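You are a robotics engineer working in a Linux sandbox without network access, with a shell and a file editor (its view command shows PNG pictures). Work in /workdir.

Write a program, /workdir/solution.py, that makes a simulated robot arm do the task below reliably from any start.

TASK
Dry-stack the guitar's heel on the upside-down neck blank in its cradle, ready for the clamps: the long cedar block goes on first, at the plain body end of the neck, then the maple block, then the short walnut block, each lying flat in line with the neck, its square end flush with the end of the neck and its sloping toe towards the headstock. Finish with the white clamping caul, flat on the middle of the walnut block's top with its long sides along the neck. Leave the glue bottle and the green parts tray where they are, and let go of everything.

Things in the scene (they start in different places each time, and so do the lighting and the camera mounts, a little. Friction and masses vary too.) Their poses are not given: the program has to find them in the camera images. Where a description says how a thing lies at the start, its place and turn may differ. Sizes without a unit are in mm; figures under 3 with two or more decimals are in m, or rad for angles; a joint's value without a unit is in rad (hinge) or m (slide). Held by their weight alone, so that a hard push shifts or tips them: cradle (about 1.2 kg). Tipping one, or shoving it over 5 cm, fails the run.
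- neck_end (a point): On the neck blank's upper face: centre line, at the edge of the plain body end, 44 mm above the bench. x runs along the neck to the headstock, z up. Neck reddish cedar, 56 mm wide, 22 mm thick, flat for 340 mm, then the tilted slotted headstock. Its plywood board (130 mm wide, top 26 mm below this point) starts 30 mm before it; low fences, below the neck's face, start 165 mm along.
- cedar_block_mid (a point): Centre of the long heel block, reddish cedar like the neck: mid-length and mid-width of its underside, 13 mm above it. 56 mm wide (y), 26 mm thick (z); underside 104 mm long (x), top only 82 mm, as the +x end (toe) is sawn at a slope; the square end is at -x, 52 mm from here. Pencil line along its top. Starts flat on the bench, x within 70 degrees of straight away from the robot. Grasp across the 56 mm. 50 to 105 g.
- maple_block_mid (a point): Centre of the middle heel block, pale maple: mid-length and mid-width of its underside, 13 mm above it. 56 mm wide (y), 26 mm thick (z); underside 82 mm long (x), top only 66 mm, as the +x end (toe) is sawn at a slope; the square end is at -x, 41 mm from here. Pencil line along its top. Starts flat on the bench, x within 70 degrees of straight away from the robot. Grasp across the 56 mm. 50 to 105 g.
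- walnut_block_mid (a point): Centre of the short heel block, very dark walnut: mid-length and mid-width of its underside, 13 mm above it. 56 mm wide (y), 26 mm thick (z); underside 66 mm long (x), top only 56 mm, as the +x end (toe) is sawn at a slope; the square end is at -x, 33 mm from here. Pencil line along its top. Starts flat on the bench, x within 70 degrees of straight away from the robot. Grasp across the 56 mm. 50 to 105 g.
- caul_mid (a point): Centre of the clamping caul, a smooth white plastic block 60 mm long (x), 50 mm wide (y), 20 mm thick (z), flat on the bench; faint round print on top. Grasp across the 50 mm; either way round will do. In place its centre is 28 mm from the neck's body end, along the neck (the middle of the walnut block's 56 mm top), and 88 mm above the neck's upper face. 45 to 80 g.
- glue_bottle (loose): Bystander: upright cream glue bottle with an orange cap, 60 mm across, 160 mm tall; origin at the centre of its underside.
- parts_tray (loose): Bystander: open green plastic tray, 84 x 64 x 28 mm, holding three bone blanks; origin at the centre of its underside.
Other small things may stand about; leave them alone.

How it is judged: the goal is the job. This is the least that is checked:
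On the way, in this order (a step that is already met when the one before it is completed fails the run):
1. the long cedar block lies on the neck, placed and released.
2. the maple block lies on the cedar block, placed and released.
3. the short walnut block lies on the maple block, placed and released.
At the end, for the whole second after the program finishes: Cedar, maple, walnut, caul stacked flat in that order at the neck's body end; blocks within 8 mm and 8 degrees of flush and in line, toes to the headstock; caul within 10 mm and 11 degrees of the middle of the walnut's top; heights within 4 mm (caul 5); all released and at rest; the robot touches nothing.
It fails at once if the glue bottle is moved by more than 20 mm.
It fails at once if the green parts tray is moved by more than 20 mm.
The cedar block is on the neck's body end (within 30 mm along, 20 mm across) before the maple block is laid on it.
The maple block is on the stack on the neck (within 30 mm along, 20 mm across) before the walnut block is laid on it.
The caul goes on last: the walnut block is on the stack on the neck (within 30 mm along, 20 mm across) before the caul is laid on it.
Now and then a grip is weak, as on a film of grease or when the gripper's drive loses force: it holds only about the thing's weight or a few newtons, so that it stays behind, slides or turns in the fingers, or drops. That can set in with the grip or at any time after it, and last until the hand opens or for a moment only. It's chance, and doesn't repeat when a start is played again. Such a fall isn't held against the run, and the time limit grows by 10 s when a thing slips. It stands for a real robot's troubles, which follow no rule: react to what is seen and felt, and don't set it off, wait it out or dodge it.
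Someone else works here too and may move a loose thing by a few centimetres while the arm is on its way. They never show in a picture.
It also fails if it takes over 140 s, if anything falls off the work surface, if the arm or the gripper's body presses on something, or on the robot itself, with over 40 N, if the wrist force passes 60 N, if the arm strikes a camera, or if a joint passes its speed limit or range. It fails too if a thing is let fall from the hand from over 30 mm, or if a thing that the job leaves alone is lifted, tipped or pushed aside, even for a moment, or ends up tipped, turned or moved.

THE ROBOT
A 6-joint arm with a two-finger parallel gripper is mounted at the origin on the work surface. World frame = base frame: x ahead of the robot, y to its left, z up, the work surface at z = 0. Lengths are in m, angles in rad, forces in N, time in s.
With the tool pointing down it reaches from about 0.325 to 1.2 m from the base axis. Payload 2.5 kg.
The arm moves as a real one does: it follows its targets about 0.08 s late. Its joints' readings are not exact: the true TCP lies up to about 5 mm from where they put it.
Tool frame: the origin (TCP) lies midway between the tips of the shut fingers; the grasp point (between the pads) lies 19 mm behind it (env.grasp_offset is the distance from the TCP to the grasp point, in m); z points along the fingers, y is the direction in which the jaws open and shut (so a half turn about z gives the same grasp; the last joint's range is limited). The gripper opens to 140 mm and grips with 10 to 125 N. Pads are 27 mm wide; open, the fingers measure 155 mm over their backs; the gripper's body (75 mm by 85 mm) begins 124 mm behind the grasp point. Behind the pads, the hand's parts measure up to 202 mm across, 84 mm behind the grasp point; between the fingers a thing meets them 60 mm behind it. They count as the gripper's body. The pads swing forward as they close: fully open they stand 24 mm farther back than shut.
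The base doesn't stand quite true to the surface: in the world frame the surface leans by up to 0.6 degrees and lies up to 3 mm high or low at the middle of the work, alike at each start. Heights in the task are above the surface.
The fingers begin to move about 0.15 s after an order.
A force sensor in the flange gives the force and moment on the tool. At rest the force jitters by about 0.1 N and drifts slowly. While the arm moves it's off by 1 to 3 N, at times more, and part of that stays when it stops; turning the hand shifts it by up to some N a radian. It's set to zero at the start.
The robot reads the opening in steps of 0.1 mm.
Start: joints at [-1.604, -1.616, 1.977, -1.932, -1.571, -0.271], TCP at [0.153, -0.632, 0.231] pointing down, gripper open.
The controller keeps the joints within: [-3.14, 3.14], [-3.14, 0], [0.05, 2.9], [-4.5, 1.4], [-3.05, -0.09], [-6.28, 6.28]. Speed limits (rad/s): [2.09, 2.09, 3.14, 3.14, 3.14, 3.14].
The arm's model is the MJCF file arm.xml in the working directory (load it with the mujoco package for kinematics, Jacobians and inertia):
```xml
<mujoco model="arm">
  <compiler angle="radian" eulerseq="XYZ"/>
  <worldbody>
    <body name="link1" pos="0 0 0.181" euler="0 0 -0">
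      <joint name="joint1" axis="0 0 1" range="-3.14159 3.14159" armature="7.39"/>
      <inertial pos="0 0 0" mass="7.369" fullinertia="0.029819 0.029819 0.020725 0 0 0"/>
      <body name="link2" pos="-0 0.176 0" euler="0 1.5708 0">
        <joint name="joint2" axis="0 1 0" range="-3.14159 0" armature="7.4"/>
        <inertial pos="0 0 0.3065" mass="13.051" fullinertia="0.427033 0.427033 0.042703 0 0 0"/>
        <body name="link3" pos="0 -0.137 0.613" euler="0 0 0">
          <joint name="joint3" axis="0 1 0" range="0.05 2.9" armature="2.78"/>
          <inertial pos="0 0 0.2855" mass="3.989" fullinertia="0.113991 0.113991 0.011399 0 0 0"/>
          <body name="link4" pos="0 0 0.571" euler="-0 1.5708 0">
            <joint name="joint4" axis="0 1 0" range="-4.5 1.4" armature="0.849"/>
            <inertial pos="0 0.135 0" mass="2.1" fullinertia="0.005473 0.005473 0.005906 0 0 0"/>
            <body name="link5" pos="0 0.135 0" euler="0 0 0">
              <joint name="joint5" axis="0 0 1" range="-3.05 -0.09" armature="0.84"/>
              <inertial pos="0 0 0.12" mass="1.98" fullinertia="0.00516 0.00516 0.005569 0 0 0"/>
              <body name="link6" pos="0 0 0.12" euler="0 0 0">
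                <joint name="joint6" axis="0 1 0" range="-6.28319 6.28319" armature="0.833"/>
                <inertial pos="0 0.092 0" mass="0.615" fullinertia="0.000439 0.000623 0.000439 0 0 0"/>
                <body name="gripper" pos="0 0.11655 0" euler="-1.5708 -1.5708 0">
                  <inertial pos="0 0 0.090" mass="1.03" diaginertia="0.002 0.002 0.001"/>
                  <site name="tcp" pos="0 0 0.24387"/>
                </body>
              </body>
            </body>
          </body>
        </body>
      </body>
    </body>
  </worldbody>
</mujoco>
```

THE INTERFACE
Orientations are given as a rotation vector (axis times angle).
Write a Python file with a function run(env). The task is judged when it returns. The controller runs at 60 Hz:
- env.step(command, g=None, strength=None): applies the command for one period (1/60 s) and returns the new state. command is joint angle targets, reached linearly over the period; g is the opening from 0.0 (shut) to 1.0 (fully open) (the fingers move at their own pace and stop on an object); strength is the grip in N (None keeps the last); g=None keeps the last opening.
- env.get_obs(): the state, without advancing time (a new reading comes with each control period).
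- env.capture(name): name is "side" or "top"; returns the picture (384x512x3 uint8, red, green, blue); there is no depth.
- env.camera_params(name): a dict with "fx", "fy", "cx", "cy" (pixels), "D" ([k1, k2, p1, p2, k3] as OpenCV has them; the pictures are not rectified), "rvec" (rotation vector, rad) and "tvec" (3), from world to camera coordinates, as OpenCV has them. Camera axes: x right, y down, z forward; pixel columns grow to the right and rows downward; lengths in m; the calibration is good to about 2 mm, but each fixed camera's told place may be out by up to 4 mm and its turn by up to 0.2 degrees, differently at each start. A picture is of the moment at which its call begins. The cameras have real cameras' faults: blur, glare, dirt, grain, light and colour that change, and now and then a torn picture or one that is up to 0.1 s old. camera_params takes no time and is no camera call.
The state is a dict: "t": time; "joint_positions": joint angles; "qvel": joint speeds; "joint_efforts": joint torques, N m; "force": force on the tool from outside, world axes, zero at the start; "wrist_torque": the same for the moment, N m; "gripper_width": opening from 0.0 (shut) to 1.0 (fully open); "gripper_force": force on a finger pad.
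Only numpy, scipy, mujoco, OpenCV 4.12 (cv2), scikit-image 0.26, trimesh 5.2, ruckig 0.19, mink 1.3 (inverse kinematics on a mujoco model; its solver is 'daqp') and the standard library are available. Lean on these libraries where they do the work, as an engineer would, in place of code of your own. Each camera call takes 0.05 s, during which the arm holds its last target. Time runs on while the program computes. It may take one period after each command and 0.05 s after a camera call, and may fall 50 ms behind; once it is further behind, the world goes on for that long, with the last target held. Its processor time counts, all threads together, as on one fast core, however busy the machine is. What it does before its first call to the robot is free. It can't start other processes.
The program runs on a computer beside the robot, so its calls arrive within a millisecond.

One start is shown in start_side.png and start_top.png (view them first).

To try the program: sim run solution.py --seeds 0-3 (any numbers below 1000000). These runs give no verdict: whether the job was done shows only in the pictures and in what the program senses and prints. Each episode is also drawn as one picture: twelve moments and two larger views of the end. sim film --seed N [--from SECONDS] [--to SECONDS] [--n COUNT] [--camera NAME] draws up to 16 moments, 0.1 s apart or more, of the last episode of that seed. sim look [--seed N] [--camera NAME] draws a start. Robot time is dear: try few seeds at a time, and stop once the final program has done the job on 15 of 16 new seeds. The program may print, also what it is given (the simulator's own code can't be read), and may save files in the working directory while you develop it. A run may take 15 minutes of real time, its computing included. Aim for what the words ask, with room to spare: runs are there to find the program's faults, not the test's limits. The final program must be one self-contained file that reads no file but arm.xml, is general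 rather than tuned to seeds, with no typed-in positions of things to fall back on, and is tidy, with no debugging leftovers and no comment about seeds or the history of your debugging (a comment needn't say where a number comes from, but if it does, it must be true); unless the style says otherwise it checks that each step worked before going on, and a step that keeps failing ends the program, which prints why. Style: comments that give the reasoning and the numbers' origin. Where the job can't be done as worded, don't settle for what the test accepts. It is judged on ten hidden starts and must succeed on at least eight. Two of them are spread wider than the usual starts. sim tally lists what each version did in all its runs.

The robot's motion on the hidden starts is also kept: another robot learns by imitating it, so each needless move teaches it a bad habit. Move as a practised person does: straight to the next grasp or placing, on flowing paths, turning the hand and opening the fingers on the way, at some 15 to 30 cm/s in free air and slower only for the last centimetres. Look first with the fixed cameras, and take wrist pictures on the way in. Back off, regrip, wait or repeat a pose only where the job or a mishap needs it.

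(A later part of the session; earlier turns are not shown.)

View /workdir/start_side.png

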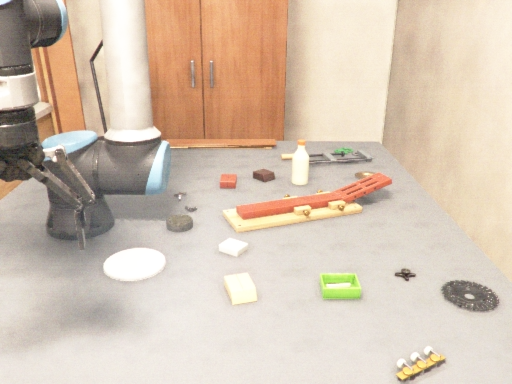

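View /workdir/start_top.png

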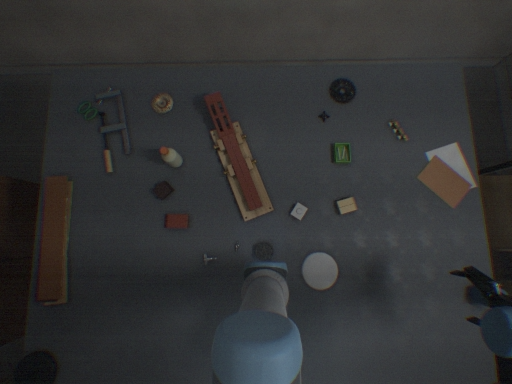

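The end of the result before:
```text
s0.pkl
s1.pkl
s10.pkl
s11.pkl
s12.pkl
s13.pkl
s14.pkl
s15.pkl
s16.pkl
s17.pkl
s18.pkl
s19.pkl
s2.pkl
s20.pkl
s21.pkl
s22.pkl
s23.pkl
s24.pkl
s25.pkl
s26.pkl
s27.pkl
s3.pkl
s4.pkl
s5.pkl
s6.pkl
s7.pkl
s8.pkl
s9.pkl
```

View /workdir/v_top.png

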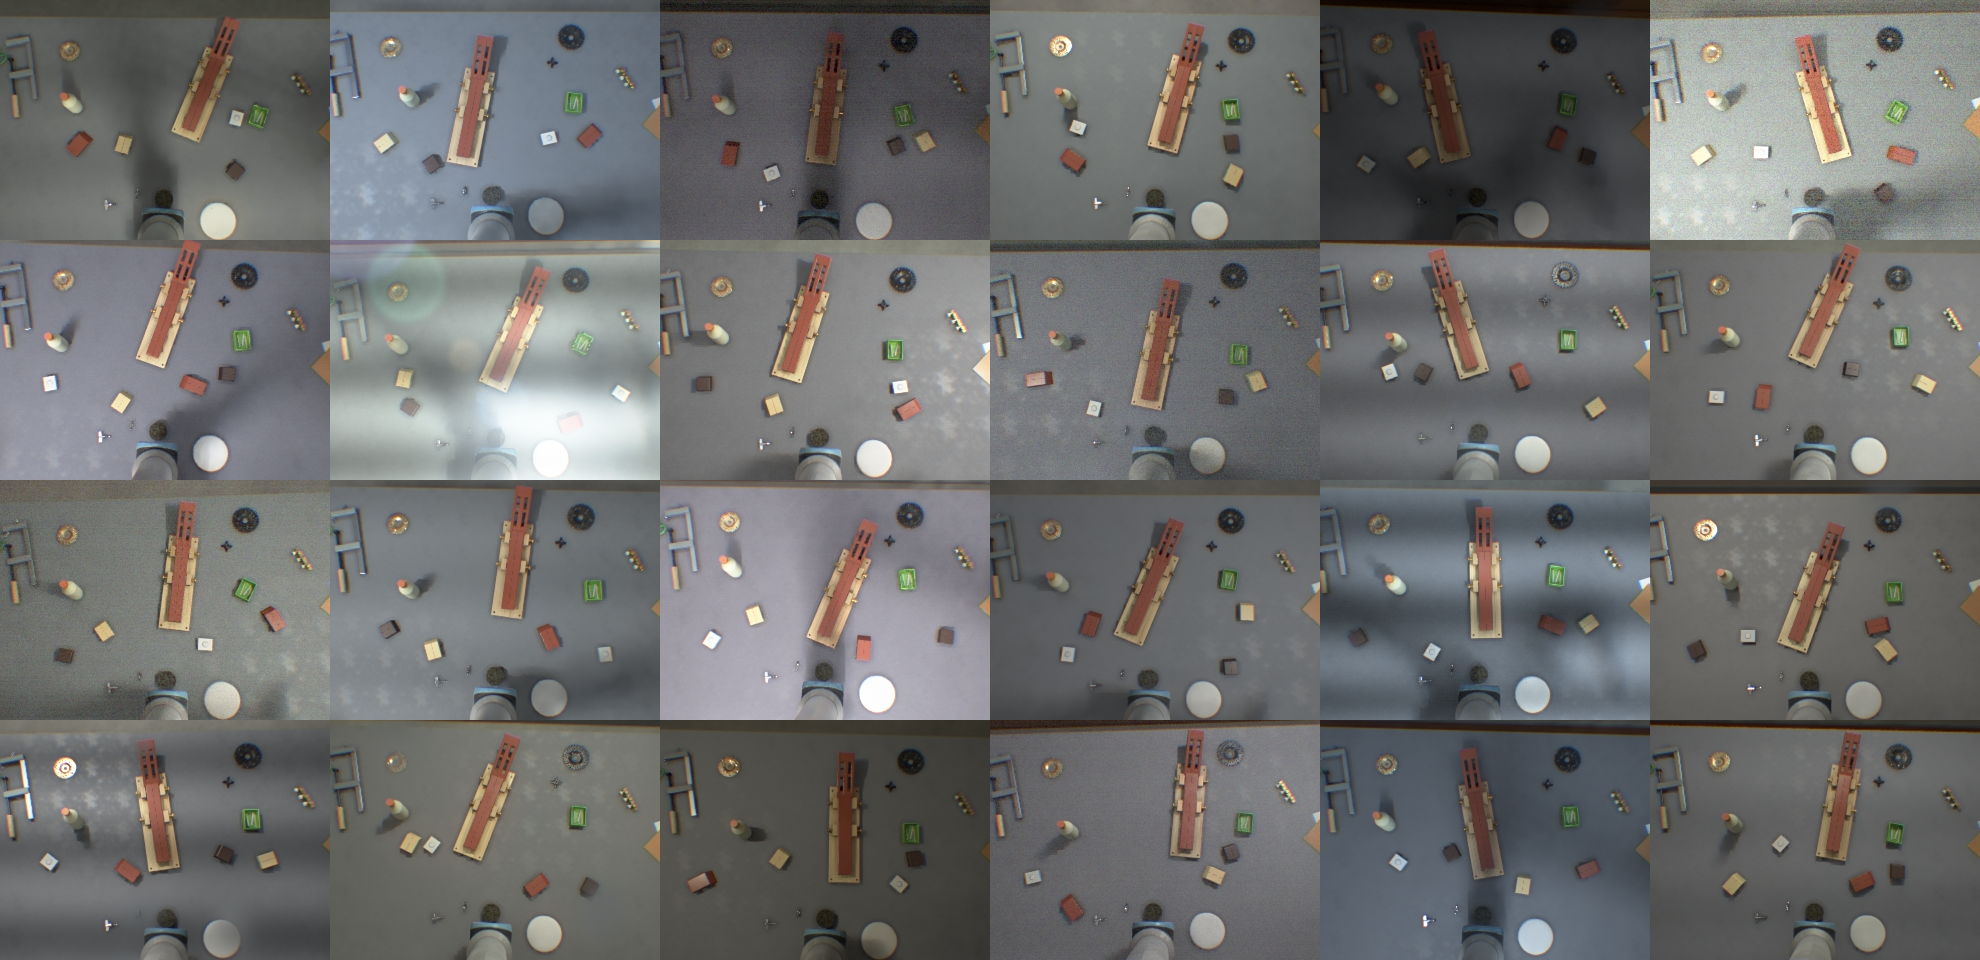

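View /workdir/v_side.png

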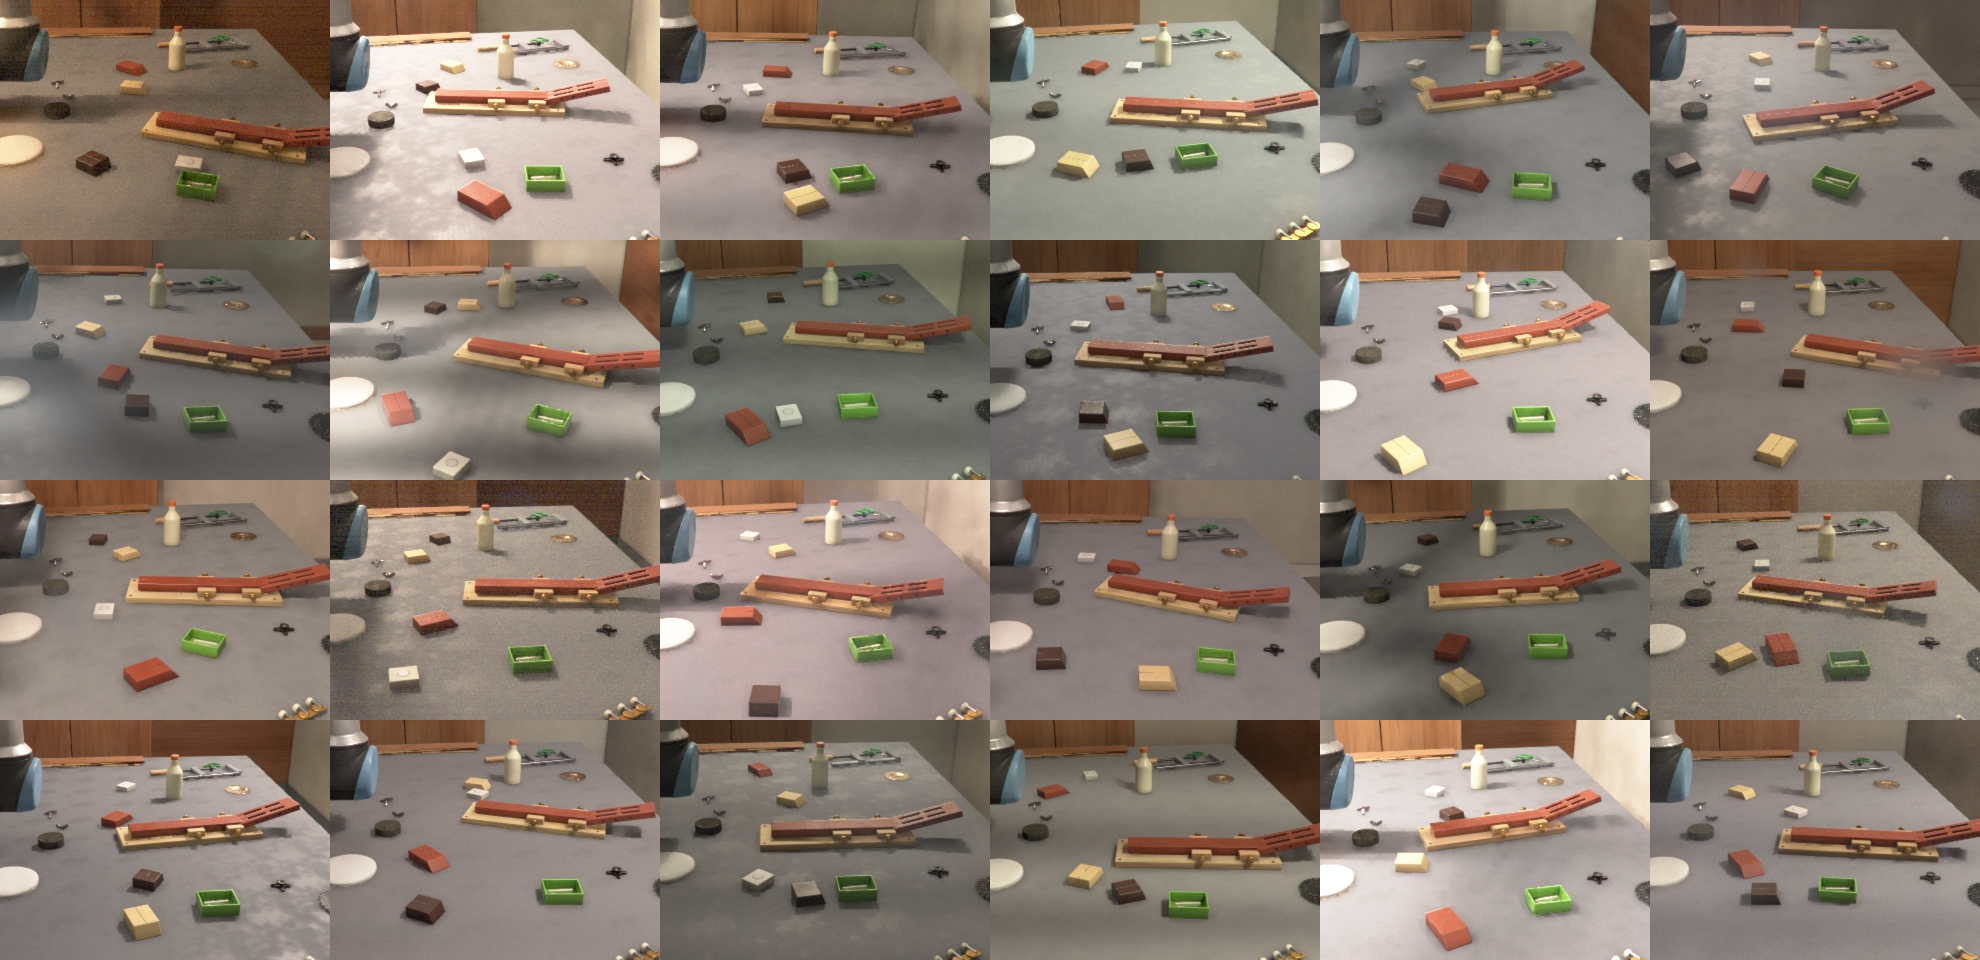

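```bash
cd /workdir; cat > ca.py <<'E'
import pickle,cv2,numpy as np
for c in ('top','side'):
  out=[]
  for s in range(0,28,2):
    d=pickle.load(open(f'data/s{s}.pkl','rb'));im=np.mean(d[c],0).astype(np.float32)
    hp=cv2.GaussianBlur(im,(0,0),1.)-cv2.GaussianBlur(im,(0,0),2.5)
    r=[]
    for ch in (0,2):
        ks=np.arange(-.01,.0101,.0005);sc=[]
        for k in ks:
            M=cv2.getRotationMatrix2D((255.5,191.5),0,1+k)
            w=cv2.warpAffine(hp[...,ch],M,(512,384),flags=cv2.INTER_CUBIC)[10:-10,10:-10];g=hp[10:-10,10:-10,1]
            sc.append((w*g).sum()/np.sqrt((w*w).sum()))
        r.append(round(ks[np.argmax(sc)]*1000,1))
    out.append(r)
  print(c,np.array(out).T)
rows=[]
for s in (7,12,15):
    d=pickle.load(open(f'data/s{s}.pkl','rb'))
    a=np.mean(d['top'],0)[60:210,210:360];b=np.mean(d['side'],0)[130:280,230:480]
    rows.append(cv2.resize(np.hstack([a,b]),None,fx=4,fy=4,interpolation=cv2.INTER_CUBIC))
cv2.imwrite('v.png',np.vstack(rows[:2])[...,::-1])
E
python ca.py
```

View /workdir/v.png

```text
top [[-5.5 -5.5 -5.5 -5.  -5.5 -5.5 -5.5 -5.5 -5.  -5.5 -5.5 -5.5 -5.5 -5.5]
 [ 5.5  5.5  5.5  5.   6.   5.5  5.5  5.5  5.5  5.5  6.   5.5  5.5  5.5]]
side [[0.5 0.5 0.5 0.5 0.5 0.5 0.5 0.5 0.5 0.5 0.5 0.5 0.5 0.5]
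 [0.5 0.5 0.5 0.5 0.  0.5 0.5 0.5 0.5 0.  0.5 0.5 0.5 0.5]]
[ WARN:0@4.742] global loadsave.cpp:1063 imwrite_ Unsupported depth image for selected encoder is fallbacked to CV_8U.
```

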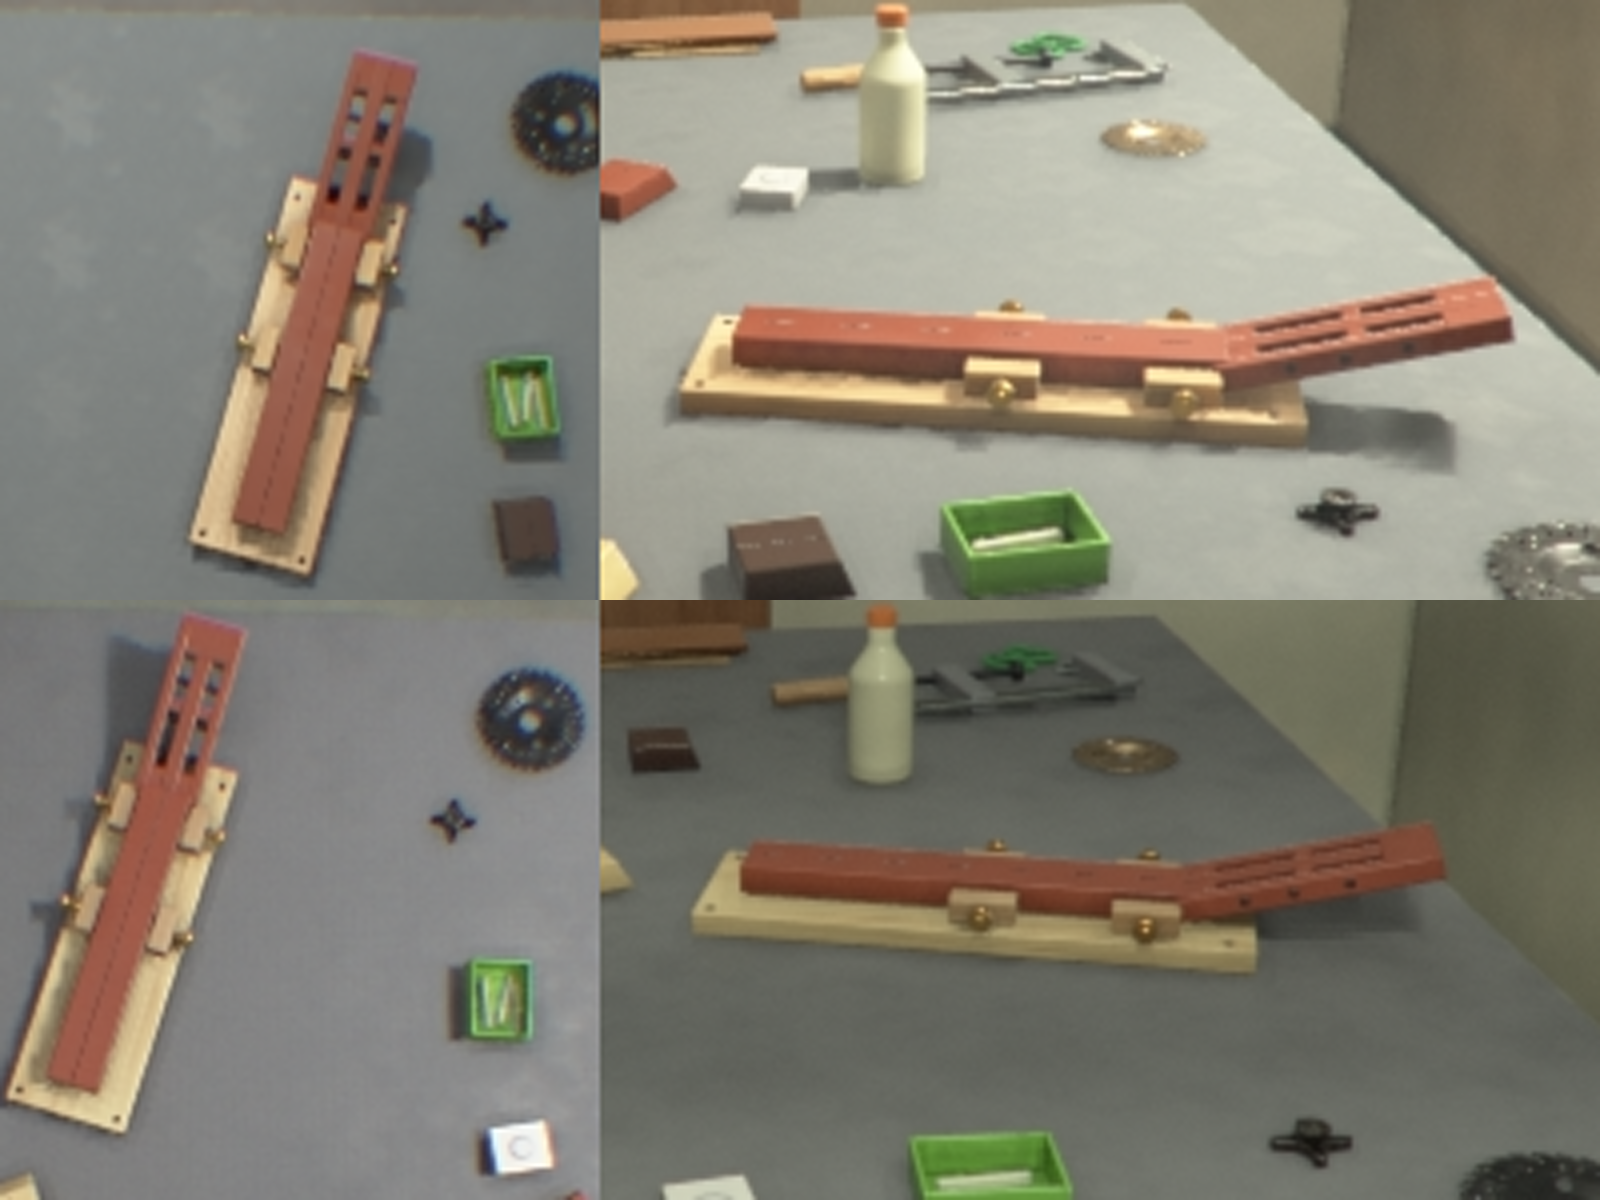

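```bash
cd /workdir; cat > vis.py <<'E'
import cv2
import numpy as np
from scipy.spatial.transform import Rotation

cv2.setNumThreads(1)
UP = np.array([0.0, 0.0, 1.0])
BENCH = np.array([0.0, 0.0, 0.0])
FRINGE = {"top": 0.0055, "side": 0.0}


def bench_z(x, y):
    return BENCH[0] + BENCH[1] * x + BENCH[2] * y


def turn(rotvec):
    return cv2.Rodrigues(np.asarray(rotvec, float))[0]


def frame(rot, pos):
    pose = np.eye(4)
    pose[:3, :3], pose[:3, 3] = rot, pos
    return pose


def lying(x, y, yaw, height=0.0):
    return frame(turn([BENCH[2], -BENCH[1], 0]) @ turn(yaw * UP), [x, y, bench_z(x, y) + height])


def yaw_of(pose):
    return np.arctan2(pose[1, 0], pose[0, 0])


def wrap(a):
    return (a + np.pi) % (2 * np.pi) - np.pi


def carry(pose, pts):
    return pts @ pose[:3, :3].T + pose[:3, 3]


class Solid:
    FACES = ((0, 3, 2, 1), (4, 5, 6, 7), (0, 1, 5, 4), (1, 2, 6, 5), (2, 3, 7, 6), (3, 0, 4, 7))

    def __init__(self, back, under, top, width, z0, z1, pitch=0.007, open_end=False):
        w = width / 2
        self.width, self.height, self.back, self.top = width, z1, back, top
        self.corners = c = np.array([(x, y, z) for z, front in ((z0, back + under), (z1, back + top))
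                                     for x, y in ((back, -w), (front, -w), (front, w), (back, w))])
        normals = np.array([np.cross(c[f[1]] - c[f[0]], c[f[2]] - c[f[1]]) for f in self.FACES])
        self.normals = normals / np.linalg.norm(normals, axis=1, keepdims=True)
        self.offsets = np.array([n @ c[f[0]] for n, f in zip(self.normals, self.FACES)])
        points, along, faces = [], [], []
        for i in range(6):
            for j in range(i):
                ends = sorted(set(self.FACES[i]) & set(self.FACES[j]))
                if len(ends) < 2 or (open_end and 3 in (i, j)):
                    continue
                a, b = c[ends]
                length = np.linalg.norm(b - a)
                for s in np.linspace(0.006, length - 0.006, max(2, int(length / pitch) - 1)):
                    points.append(a + (b - a) * s / length)
                    along.append((b - a) / length)
                    faces.append((i, j))
        self.points, self.along, self.faces = np.array(points), np.array(along), np.array(faces)
        self.middle = c.mean(0)

    def hides(self, pose, eye, pts, margin=0.0):
        inv = np.linalg.inv(pose)
        start = carry(inv, pts) @ self.normals.T - self.offsets - margin
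        end = self.normals @ carry(inv, eye) - self.offsets - margin
        cross = start / (start - end + 1e-12)
        enter = np.where(start > end, cross, 0).max(1).clip(0)
        leave = np.where(start < end, cross, 1).min(1).clip(None, 1)
        return enter < leave


NECK = Solid(0.0, 0.335, 0.335, 0.056, 0.022, 0.044, open_end=True)
BOARD = Solid(-0.030, 0.420, 0.420, 0.130, 0.0, 0.018, pitch=0.012, open_end=True)
PARTS = {
    "cedar": Solid(-0.052, 0.104, 0.082, 0.056, 0.0, 0.026),
    "maple": Solid(-0.041, 0.082, 0.066, 0.056, 0.0, 0.026),
    "walnut": Solid(-0.033, 0.066, 0.056, 0.056, 0.0, 0.026),
    "caul": Solid(-0.030, 0.060, 0.060, 0.050, 0.0, 0.020),
}


class Camera:
    def __init__(self, name, p):
        self.name = name
        self.focal, self.centre = np.array([p["fx"], p["fy"]]), np.array([p["cx"], p["cy"]])
        self.rot = turn(p["rvec"])
        self.eye = -self.rot.T @ np.asarray(p["tvec"], float)
        k = np.array([[p["fx"], 0, p["cx"]], [0, p["fy"], p["cy"]], [0, 0, 1]])
        grid = cv2.initUndistortRectifyMap(k, np.asarray(p["D"], float), None, k, (512, 384), cv2.CV_32FC2)[0]
        mid = np.float32([255.5, 191.5])
        self.maps = [(grid - mid) * np.float32(1 + s * FRINGE[name]) + mid for s in (1, 0, -1)]

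    def project(self, pts):
        p = (pts - self.eye) @ self.rot.T
        return p[..., :2] / p[..., 2:] * self.focal + self.centre

    def jacobian(self, pts):
        p = (pts - self.eye) @ self.rot.T
        return (self.rot[:2] - (p[..., :2] / p[..., 2:])[..., None] * self.rot[2]) * (self.focal / p[..., 2:])[..., None]

    def at_height(self, uv, z):
        uv = np.asarray(uv, float)
        ray = np.concatenate([(uv - self.centre) / self.focal, np.ones(uv.shape[:-1] + (1,))], -1) @ self.rot
        return self.eye + ray * (z - self.eye[2]) / ray[..., 2:]

    def rectify(self, image):
        return cv2.merge([cv2.remap(c, m, None, cv2.INTER_LINEAR, borderMode=cv2.BORDER_REPLICATE)
                          for c, m in zip(cv2.split(np.float32(image)), self.maps)])

    def outline(self, solid, pose):
        facing = solid.normals @ ((self.eye - pose[:3, 3]) @ pose[:3, :3]) > solid.offsets
        count = facing[solid.faces].sum(1)
        seen = count > 0
        pts = carry(pose, solid.points[seen])
        uv = self.project(pts)
        d = self.project(pts + 0.001 * solid.along[seen] @ pose[:3, :3].T) - uv
        size = np.hypot(d[:, 0], d[:, 1]) + 1e-9
        normal = d[:, ::-1] * [1, -1] / size[:, None]
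        normal *= np.where(((uv - self.project(carry(pose, solid.middle))) * normal).sum(1) < 0, -1, 1)[:, None]
        return pts, uv, normal, size / size.max(), count[seen] == 1


def sample(image, uv):
    flat = np.float32(uv).reshape(-1, uv.shape[-2], 2)
    return cv2.remap(image, flat, None, cv2.INTER_LINEAR).reshape(uv.shape[:-1] + image.shape[2:])


OPPONENT = np.float32([[1 / 3, 1 / 3, 1 / 3], [1, -1, 0], [0, 1, -1]])
COLOURS = {
    "cedar": ((-0.1, 0.65, 0.2), (0.3, 0.25, 0.15)),
    "maple": ((0.35, 0.13, 0.33), (0.3, 0.08, 0.14)),
    "walnut": ((-0.5, 0.25, 0.07), (0.35, 0.13, 0.1)),
    "caul": ((0.5, 0.0, 0.02), (0.25, 0.06, 0.08)),
}


class View:
    def __init__(self, camera, image):
        self.camera = camera
        self.rgb = rgb = cv2.GaussianBlur(camera.rectify(image), (3, 3), 0.5) + 6
        small = cv2.medianBlur(cv2.convertScaleAbs(cv2.resize(rgb, (128, 96), interpolation=cv2.INTER_AREA)), 15)
        bench = cv2.resize(cv2.blur(np.float32(small), (3, 3)), (512, 384))
        ratio = rgb / bench
        self.colour = cv2.transform(cv2.log(cv2.blur(ratio, (3, 3))), OPPONENT)
        tone = cv2.transform(ratio, OPPONENT)
        gx, gy = (cv2.Scharr(tone, -1, *d, scale=1 / 32) for d in ((1, 0), (0, 1)))
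        total = np.ones((1, 3), np.float32)
        self.tensor = cv2.merge([cv2.transform(g, total) for g in (gx * gx, 2 * gx * gy, gy * gy)])
        self.floor = 0.03 ** 2 + 3 * np.median(self.tensor[::8, ::8, ::2])
        self.masks = {}

    def likeness(self, name):
        if name not in self.masks:
            mean, spread = np.float32(COLOURS[name])
            d = cv2.transform(self.colour, np.c_[np.diag(1 / spread), -mean / spread])
            self.masks[name] = cv2.exp(cv2.transform(d * d, np.full((1, 3), -0.5, np.float32)))
        return self.masks[name]

    def scores(self, name, solid, pose, shifts, hidden=None):
        pts, uv, normal, weight, rim = self.camera.outline(solid, pose)
        weight = weight * np.where(rim, 1.0, 0.4)
        weight /= weight.sum()
        mid = carry(pose, solid.middle)
        uv = np.float32(uv) + np.float32(self.camera.project(mid + shifts) - self.camera.project(mid))[:, None]
        normal = np.float32(normal)
        t = sample(self.tensor, uv)
        nx, ny = normal.T
        across = t[..., 0] * (nx * nx) + t[..., 1] * (nx * ny) + t[..., 2] * (ny * ny)
        total = t[..., 0] + t[..., 2] + 1e-9
        edge = (across / total) ** 4 * np.sqrt(total) / (np.sqrt(total) + np.sqrt(self.floor))
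        like = self.likeness(name)
        step = sample(like, uv[:, rim] - 2 * normal[rim]) - sample(like, uv[:, rim] + 2 * normal[rim])
        return edge @ weight, step @ weight[rim] / weight[rim].sum()


def grid(reach, pitch):
    r = np.arange(-reach, reach + 1e-6, pitch)
    return np.array([(x, y, 0.0) for x in r for y in r])


def search(views, name, solid, xy, yaws, reach, pitch, slack=False):
    shifts = grid(reach, pitch)
    n = int(round(np.sqrt(len(shifts))))
    out = []
    for yaw in yaws:
        pose = lying(*xy, yaw)
        total = 0
        for view in views:
            e, c = view.scores(name, solid, pose, shifts)
            s = e + 0.6 * c
            if slack and view.camera.name == "side":
                s = cv2.dilate(s.reshape(n, n), np.ones((3, 7))).ravel()
            total = total + s / len(views)
        k = np.argmax(total)
        out.append((total[k], lying(*(xy + shifts[k, :2]), yaw)))
    return sorted(out, key=lambda o: -o[0])


def edge_rows(view, solid, pose, reach, hidden=None):
    cam = view.camera
    pts, uv, normal, weight, rim = cam.outline(solid, pose)
    s = np.arange(-reach - 1, reach + 1.01, 0.5)
    t = sample(view.tensor, uv[:, None] + normal[:, None] * s[:, None])
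    nx, ny = normal.T[..., None]
    g = np.sqrt((t[..., 0] * nx * nx + t[..., 1] * nx * ny + t[..., 2] * ny * ny).clip(1e-12))
    i = np.arange(len(g))
    k = 2 + np.argmax((g * np.exp(-0.5 * (s / reach) ** 2))[:, 2:-2], 1)
    a, b, c = g[i, k - 2], g[i, k], g[i, k + 2]
    miss = s[k] + (0.5 * (c - a) / np.maximum(2 * b - a - c, 1e-6)).clip(-0.75, 0.75)
    weight = weight * np.where(rim, 1.0, 0.4) * (b > np.maximum(a, c)) * b * b / (b * b + view.floor)
    weight *= (b * b / (t[i, k, 0] + t[i, k, 2] + 1e-9)) ** 3
    if hidden is not None:
        weight *= ~hidden(cam.eye, pts)
    return pts, np.einsum("ni,nij->nj", normal, cam.jacobian(pts)), miss, weight


def bundle(views, bodies):
    """bodies: list of (solids, pose)"""
    n = 6 * len(views) + 3 * len(bodies)
    prior = np.r_[np.tile([0.0025] * 3 + [0.002] * 3, len(views)), np.tile([0.02, 0.02, 0.2], len(bodies))] ** -2
    total = np.zeros(n)
    poses = [p for _, p in bodies]
    for reach in (3, 3, 2, 2, 1.5, 1.5, 1.5):
        h, g = np.diag(prior), -prior * total
        for b, (solids, _) in enumerate(bodies):
            for solid in solids:
                others = [(s, p) for (ss, _), p in zip(bodies, poses) for s in ss if s is not solid]
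                hidden = lambda eye, pts: np.any([s.hides(p, eye, pts, 0.002) for s, p in others], 0)
                for v, view in enumerate(views):
                    pts, d, miss, w = edge_rows(view, solid, poses[b], reach, hidden)
                    rows = np.zeros((len(pts), n))
                    rows[:, 6 * v:6 * v + 6] = -np.c_[d, np.cross(pts - view.camera.eye, d)]
                    k = 6 * len(views) + 3 * b
                    rows[:, k:k + 3] = np.c_[d[:, :2], np.cross(pts - poses[b][:3, 3], d)[:, 2]]
                    w = w / (1 + (3 * miss / reach) ** 2) / 0.7 ** 2
                    h += rows.T @ (rows * w[:, None])
                    g += rows.T @ (w * miss)
        step = np.linalg.solve(h, g)
        total += step
        for view, d in zip(views, step[:6 * len(views)].reshape(-1, 6)):
            view.camera.eye = view.camera.eye + d[:3]
            view.camera.rot = view.camera.rot @ turn(d[3:]).T
        poses = [lying(p[0, 3] + d[0], p[1, 3] + d[1], yaw_of(p) + d[2])
                 for p, d in zip(poses, step[6 * len(views):].reshape(-1, 3))]
    return poses, total


def find_neck(views):
    top = views[0]
    n, labels, stats, _ = cv2.connectedComponentsWithStats(np.uint8((top.colour[..., 1] - top.colour[..., 2] > 0.1) & (top.colour[..., 1] > 0.15)))
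    found = []
    for k in range(1, n):
        if not 400 < stats[k, cv2.CC_STAT_AREA] < 5000:
            continue
        pts = top.camera.at_height(np.argwhere(labels == k)[:, ::-1], NECK.height)[:, :2]
        mid = pts.mean(0)
        axis = np.linalg.eigh(np.cov(pts.T))[1][:, 1]
        for d in (axis, -axis):
            end = mid + d * np.percentile((pts - mid) @ d, 0.5)
            yaws = np.arctan2(d[1], d[0]) + np.radians(np.arange(-3, 3.1, 1))
            s, p = search(views, "cedar", NECK, end, yaws, 0.016, 0.004, True)[0]
            found.append((s + search(views, "maple", BOARD, p[:2, 3], [yaw_of(p)], 0.008, 0.004, True)[0][0], p))
    return sorted(found, key=lambda o: -o[0])


def find_part(views, name, neck):
    solid = PARTS[name]
    x, y = np.meshgrid(np.arange(0.1, 1.0, 0.006), np.arange(-0.7, 0.7, 0.006))
    pts = np.stack([x, y, bench_z(x, y) + solid.height * 0.7], -1)
    heat = 0
    for view, share in zip(views, (0.6, 0.4)):
        like = view.likeness(name)
        heat = heat + share * np.sqrt(sample(cv2.blur(like, (9, 9)) - cv2.blur(like, (41, 41)), view.camera.project(pts)).clip(0))
    local = carry(np.linalg.inv(neck), pts)
    heat[(np.hypot(x, y) < 0.3) | ((abs(local[..., 1]) < 0.075) & (local[..., 0] > -0.04))] = 0
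    found = []
    for _ in range(3):
        k = np.unravel_index(np.argmax(heat), heat.shape)
        xy = pts[k][:2]
        hk = heat[k]
        heat[np.hypot(x - xy[0], y - xy[1]) < 0.05] = 0
        r = search(views, name, solid, xy, np.radians(np.arange(0, 360, 7.5)), 0.018, 0.003)
        alt = next(o for o in r if abs(wrap((yaw_of(o[1]) - yaw_of(r[0][1])) * (2 if name == 'caul' else 1))) > 1)
        found.append((*r[0], alt[0], hk))
    return sorted(found, key=lambda o: -o[0])
E
cat > t1.py <<'E'
import os;os.environ['OPENBLAS_NUM_THREADS']='1'
import pickle,time,sys
from vis import *
np.set_printoptions(precision=2,suppress=True,linewidth=200)
def tile(view,solid,pose,c=None,r=20,z=5):
    c=view.camera.project(carry(pose,solid.middle if c is None else np.array(c)))
    M=np.array([[z,0,(r-c[0])*z],[0,z,(r-c[1])*z]])
    im=cv2.warpAffine(view.rgb,M,(2*r*z,2*r*z),flags=cv2.INTER_CUBIC);im=np.uint8((im*120/np.median(im)).clip(0,255))
    for u in view.camera.outline(solid,pose)[1]:
        cv2.circle(im,tuple(np.int32(np.round(M@[*u,1]))),1,(0,255,0),-1)
    return im
if __name__=='__main__':
  rows=[];cols={};res={}
  for s in range(28):
    d=pickle.load(open(f'data/s{s}.pkl','rb'))
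    cams=[Camera(c,d[c+'_p']) for c in ('top','side')]
    ims=[np.median(d[c.name],0) for c in cams]
    t0=time.time()
    views=[View(c,i) for c,i in zip(cams,ims)];t1=time.time()
    f=find_neck(views);(neck,),tot=bundle(views,[((NECK,BOARD),f[0][1])]);t2=time.time()
    txt=f'{s} neck {f[0][0]:.2f}/{f[1][0]:.2f} {neck[:2,3]} '
    bodies=[((NECK,BOARD),neck)]
    for n in PARTS:
        f=find_part(views,n,neck);p=f[0][1];bodies.append(((PARTS[n],),p))
        txt+=f'| {n} {f[0][0]:.2f} alt {f[0][2]:.2f} oth {f[1][0]:.2f} y{np.degrees(wrap(yaw_of(p)-np.arctan2(p[1,3],p[0,3]))):4.0f} '
    for v in views: v.camera=Camera(v.camera.name,d[v.camera.name+'_p'])
    poses,tot=bundle(views,bodies);res[s]=poses
    print(txt,np.diff([t0,t1,t2,time.time()]))
    row=[]
    for (ss,_),p,n in zip(bodies,poses,['neck',*PARTS]):
        for v in views:
            row.append(tile(v,ss[0],p,[.03,0,.03] if n=='neck' else None))
            _,uv,nn,w,rim=v.camera.outline(ss[0],p)
            cols.setdefault((n,v.camera.name),[]).append(np.median(sample(v.colour,(uv-2.5*nn)[rim][None])[0],0))
    rows.append(np.hstack(row))
  for k,v in cols.items(): print(k,np.mean(v,0),np.std(v,0),np.min(v,0),np.max(v,0))
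  for i in range(4): cv2.imwrite(f'v{i}.png',np.vstack(rows[7*i:7*i+7])[...,::-1])
  pickle.dump(res,open('data/poses.pkl','wb'))
E
python t1.py
```

View /workdir/v1.png

```text
0 neck 1.68/1.25 [ 0.57 -0.1 ] | cedar 0.86 alt 0.71 oth 0.67 y  52 | maple 1.01 alt 0.84 oth 0.65 y -29 | walnut 0.81 alt 0.81 oth 0.57 y -90 | caul 0.88 alt 0.76 oth 0.49 y-177  [0.07 0.16 1.32]
1 neck 1.73/1.15 [0.57 0.1 ] | cedar 0.92 alt 0.76 oth 0.73 y -33 | maple 1.00 alt 0.83 oth 0.48 y  47 | walnut 1.00 alt 0.99 oth 0.70 y  21 | caul 0.99 alt 0.83 oth 0.49 y-165  [0.05 0.1  1.17]
2 neck 1.62/1.08 [0.5  0.05] | cedar 0.77 alt 0.65 oth 0.68 y -88 | maple 0.98 alt 0.72 oth 0.77 y   4 | walnut 0.82 alt 0.63 oth 0.50 y  33 | caul 1.00 alt 0.79 oth 0.45 y  72  [0.05 0.11 1.09]
3 neck 1.55/1.18 [0.51 0.05] | cedar 0.94 alt 0.75 oth 0.60 y -18 | maple 0.99 alt 0.88 oth 0.58 y -40 | walnut 0.98 alt 0.88 oth 0.46 y  93 | caul 0.94 alt 0.77 oth 0.44 y 102  [0.06 0.12 1.21]
4 neck 1.66/1.10 [ 0.58 -0.11] | cedar 0.94 alt 0.79 oth 0.61 y -72 | maple 0.90 alt 0.77 oth 0.55 y -33 | walnut 0.90 alt 0.82 oth 0.52 y  -0 | caul 0.97 alt 0.76 oth 0.37 y-168  [0.04 0.17 1.13]
5 neck 1.67/1.21 [0.45 0.11] | cedar 0.87 alt 0.70 oth 0.72 y  -6 | maple 0.80 alt 0.77 oth 0.47 y -93 | walnut 0.81 alt 0.75 oth 0.57 y   7 | caul 0.88 alt 0.70 oth 0.40 y -49  [0.06 0.1  1.29]
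6 neck 1.42/0.98 [ 0.47 -0.02] | cedar 0.81 alt 0.65 oth 0.76 y -45 | maple 0.91 alt 0.72 oth 0.59 y  70 | walnut 0.93 alt 0.86 oth 0.66 y  55 | caul 0.99 alt 0.79 oth 0.40 y  87  [0.04 0.1  1.25]
7 neck 1.64/1.20 [ 0.52 -0.04] | cedar 0.96 alt 0.85 oth 0.63 y  22 | maple 1.08 alt 0.88 oth 0.77 y  18 | walnut 0.98 alt 0.94 oth 0.57 y  39 | caul 0.99 alt 0.84 oth 0.44 y-134  [0.06 0.1  1.29]
8 neck 1.65/1.12 [0.47 0.09] | cedar 0.93 alt 0.72 oth 0.57 y  10 | maple 0.98 alt 0.92 oth 0.51 y -80 | walnut 0.98 alt 0.84 oth 0.53 y  31 | caul 0.79 alt 0.69 oth 0.36 y-168  [0.04 0.15 1.3 ]
9 neck 1.48/1.16 [ 0.48 -0.11] | cedar 0.75 alt 0.60 oth 0.58 y 108 | maple 0.64 alt 0.60 oth 0.45 y -96 | walnut 0.56 alt 0.56 oth 0.49 y  20 | caul 0.83 alt 0.65 oth 0.34 y  67  [0.04 0.13 1.33]
10 neck 1.71/1.17 [0.61 0.03] | cedar 0.86 alt 0.70 oth 0.65 y  85 | maple 0.92 alt 0.85 oth 0.55 y -50 | walnut 0.88 alt 0.77 oth 0.55 y 112 | caul 0.96 alt 0.79 oth 0.38 y -29  [0.05 0.12 1.36]
11 neck 1.38/0.95 [ 0.53 -0.01] | cedar 0.45 alt 0.40 oth 0.33 y 148 | maple 0.87 alt 0.76 oth 0.40 y -43 | walnut 0.78 alt 0.76 oth 0.54 y  19 | caul 0.89 alt 0.67 oth 0.30 y -78  [0.05 0.07 1.25]
12 neck 1.81/1.15 [0.56 0.13] | cedar 0.92 alt 0.70 oth 0.86 y -17 | maple 1.10 alt 0.94 oth 0.58 y  -2 | walnut 1.03 alt 0.99 oth 0.56 y -44 | caul 1.21 alt 0.98 oth 0.42 y 132  [0.04 0.09 1.23]
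13 neck 1.50/1.13 [0.44 0.02] | cedar 0.69 alt 0.58 oth 0.52 y  54 | maple 0.96 alt 0.77 oth 0.55 y  64 | walnut 0.70 alt 0.62 oth 0.68 y  36 | caul 0.93 alt 0.75 oth 0.45 y -46  [0.04 0.1  1.22]
14 neck 1.57/1.04 [0.56 0.02] | cedar 0.88 alt 0.76 oth 0.73 y  41 | maple 0.94 alt 0.76 oth 0.47 y  -2 | walnut 0.90 alt 0.86 oth 0.59 y -46 | caul 0.97 alt 0.86 oth 0.36 y -13  [0.04 0.23 1.55]
15 neck 1.60/0.99 [0.62 0.04] | cedar 0.81 alt 0.67 oth 0.81 y -33 | maple 1.01 alt 0.86 oth 0.51 y 103 | walnut 0.86 alt 0.81 oth 0.65 y  99 | caul 1.09 alt 0.94 oth 0.40 y  47  [0.05 0.22 1.22]
16 neck 1.78/1.07 [ 0.53 -0.05] | cedar 0.87 alt 0.65 oth 0.67 y  71 | maple 1.04 alt 0.91 oth 0.50 y  11 | walnut 1.08 alt 1.01 oth 0.70 y  28 | caul 1.12 alt 0.85 oth 0.41 y 105  [0.04 0.16 1.22]
17 neck 1.60/1.21 [ 0.56 -0.05] | cedar 0.87 alt 0.73 oth 0.66 y  49 | maple 0.86 alt 0.75 oth 0.40 y -18 | walnut 0.86 alt 0.84 oth 0.58 y-103 | caul 0.94 alt 0.66 oth 0.48 y-122  [0.04 0.15 1.33]
18 neck 1.46/1.13 [ 0.44 -0.  ] | cedar 0.72 alt 0.70 oth 0.61 y  24 | maple 0.55 alt 0.52 oth 0.42 y 103 | walnut 0.91 alt 0.82 oth 0.72 y -48 | caul 0.77 alt 0.65 oth 0.30 y 100  [0.05 0.11 1.33]
19 neck 1.81/1.14 [0.48 0.07] | cedar 0.93 alt 0.75 oth 0.54 y -39 | maple 0.98 alt 0.81 oth 0.53 y  37 | walnut 0.90 alt 0.84 oth 0.54 y  53 | caul 1.07 alt 0.89 oth 0.42 y -48  [0.03 0.13 1.17]
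20 neck 1.79/1.20 [ 0.47 -0.05] | cedar 0.86 alt 0.66 oth 0.65 y 101 | maple 1.02 alt 0.88 oth 0.53 y -16 | walnut 0.93 alt 0.92 oth 0.62 y -18 | caul 1.01 alt 0.86 oth 0.44 y 124  [0.04 0.06 1.18]
21 neck 1.54/1.03 [0.45 0.05] | cedar 0.85 alt 0.72 oth 0.61 y -52 | maple 0.98 alt 0.83 oth 0.43 y  77 | walnut 0.91 alt 0.90 oth 0.51 y -17 | caul 1.02 alt 0.81 oth 0.44 y  63  [0.05 0.11 1.29]
22 neck 1.55/1.12 [ 0.52 -0.  ] | cedar 0.95 alt 0.79 oth 0.59 y  35 | maple 1.06 alt 0.88 oth 0.61 y -35 | walnut 0.96 alt 0.86 oth 0.53 y  85 | caul 0.94 alt 0.85 oth 0.42 y-170  [0.04 0.11 1.31]
23 neck 1.71/1.16 [0.55 0.09] | cedar 1.00 alt 0.82 oth 0.85 y -26 | maple 0.96 alt 0.81 oth 0.53 y -53 | walnut 0.84 alt 0.73 oth 0.50 y  17 | caul 1.05 alt 0.87 oth 0.42 y 126  [0.05 0.13 1.29]
24 neck 1.68/1.16 [ 0.47 -0.08] | cedar 0.75 alt 0.70 oth 0.61 y-111 | maple 0.94 alt 0.83 oth 0.54 y -50 | walnut 0.75 alt 0.74 oth 0.62 y -47 | caul 1.01 alt 0.83 oth 0.49 y -92  [0.05 0.12 1.31]
25 neck 1.52/1.05 [ 0.55 -0.16] | cedar 0.90 alt 0.76 oth 0.54 y  -9 | maple 1.03 alt 0.91 oth 0.38 y  99 | walnut 0.83 alt 0.76 oth 0.56 y  48 | caul 0.85 alt 0.72 oth 0.43 y  57  [0.05 0.11 1.21]
26 neck 1.58/1.18 [ 0.48 -0.03] | cedar 0.92 alt 0.76 oth 0.73 y -24 | maple 0.92 alt 0.77 oth 0.54 y  16 | walnut 0.88 alt 0.88 oth 0.45 y -73 | caul 0.86 alt 0.78 oth 0.31 y-163  [0.05 0.21 1.32]
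27 neck 1.58/1.11 [ 0.55 -0.08] | cedar 0.90 alt 0.75 oth 0.46 y -40 | maple 1.10 alt 1.01 oth 0.69 y -77 | walnut 0.91 alt 0.89 oth 0.54 y  38 | caul 0.98 alt 0.82 oth 0.38 y 129  [0.05 0.11 1.36]
('neck', 'top') [-0.2   0.39  0.13] [0.06 0.06 0.04] [-0.31  0.19  0.  ] [-0.06  0.51  0.22]
('neck', 'side') [-0.17  0.37  0.14] [0.12 0.1  0.06] [-0.36  0.17 -0.02] [0.16 0.58 0.25]
('cedar', 'top') [-0.18  0.41  0.15] [0.11 0.11 0.04] [-0.34  0.05 -0.  ] [0.04 0.53 0.22]
('cedar', 'side') [-0.5   0.4   0.14] [0.15 0.1  0.05] [-0.88  0.13 -0.  ] [-0.23  0.53  0.23]
('maple', 'top') [0.31 0.1  0.26] [0.08 0.02 0.03] [0.14 0.05 0.13] [0.46 0.13 0.31]
('maple', 'side') [-0.04  0.09  0.23] [0.2  0.03 0.04] [-0.41 -0.01  0.11] [0.32 0.13 0.28]
('walnut', 'top') [-0.42  0.16  0.06] [0.13 0.07 0.03] [-0.64  0.07 -0.02] [-0.17  0.43  0.11]
('walnut', 'side') [-0.72  0.17  0.06] [0.18 0.05 0.02] [-1.29  0.05  0.  ] [-0.43  0.27  0.13]
('caul', 'top') [0.47 0.   0.05] [0.09 0.02 0.03] [ 0.27 -0.03 -0.01] [0.67 0.03 0.12]
('caul', 'side') [ 0.15 -0.01  0.03] [0.18 0.02 0.02] [-0.23 -0.05 -0.03] [0.43 0.02 0.06]
```

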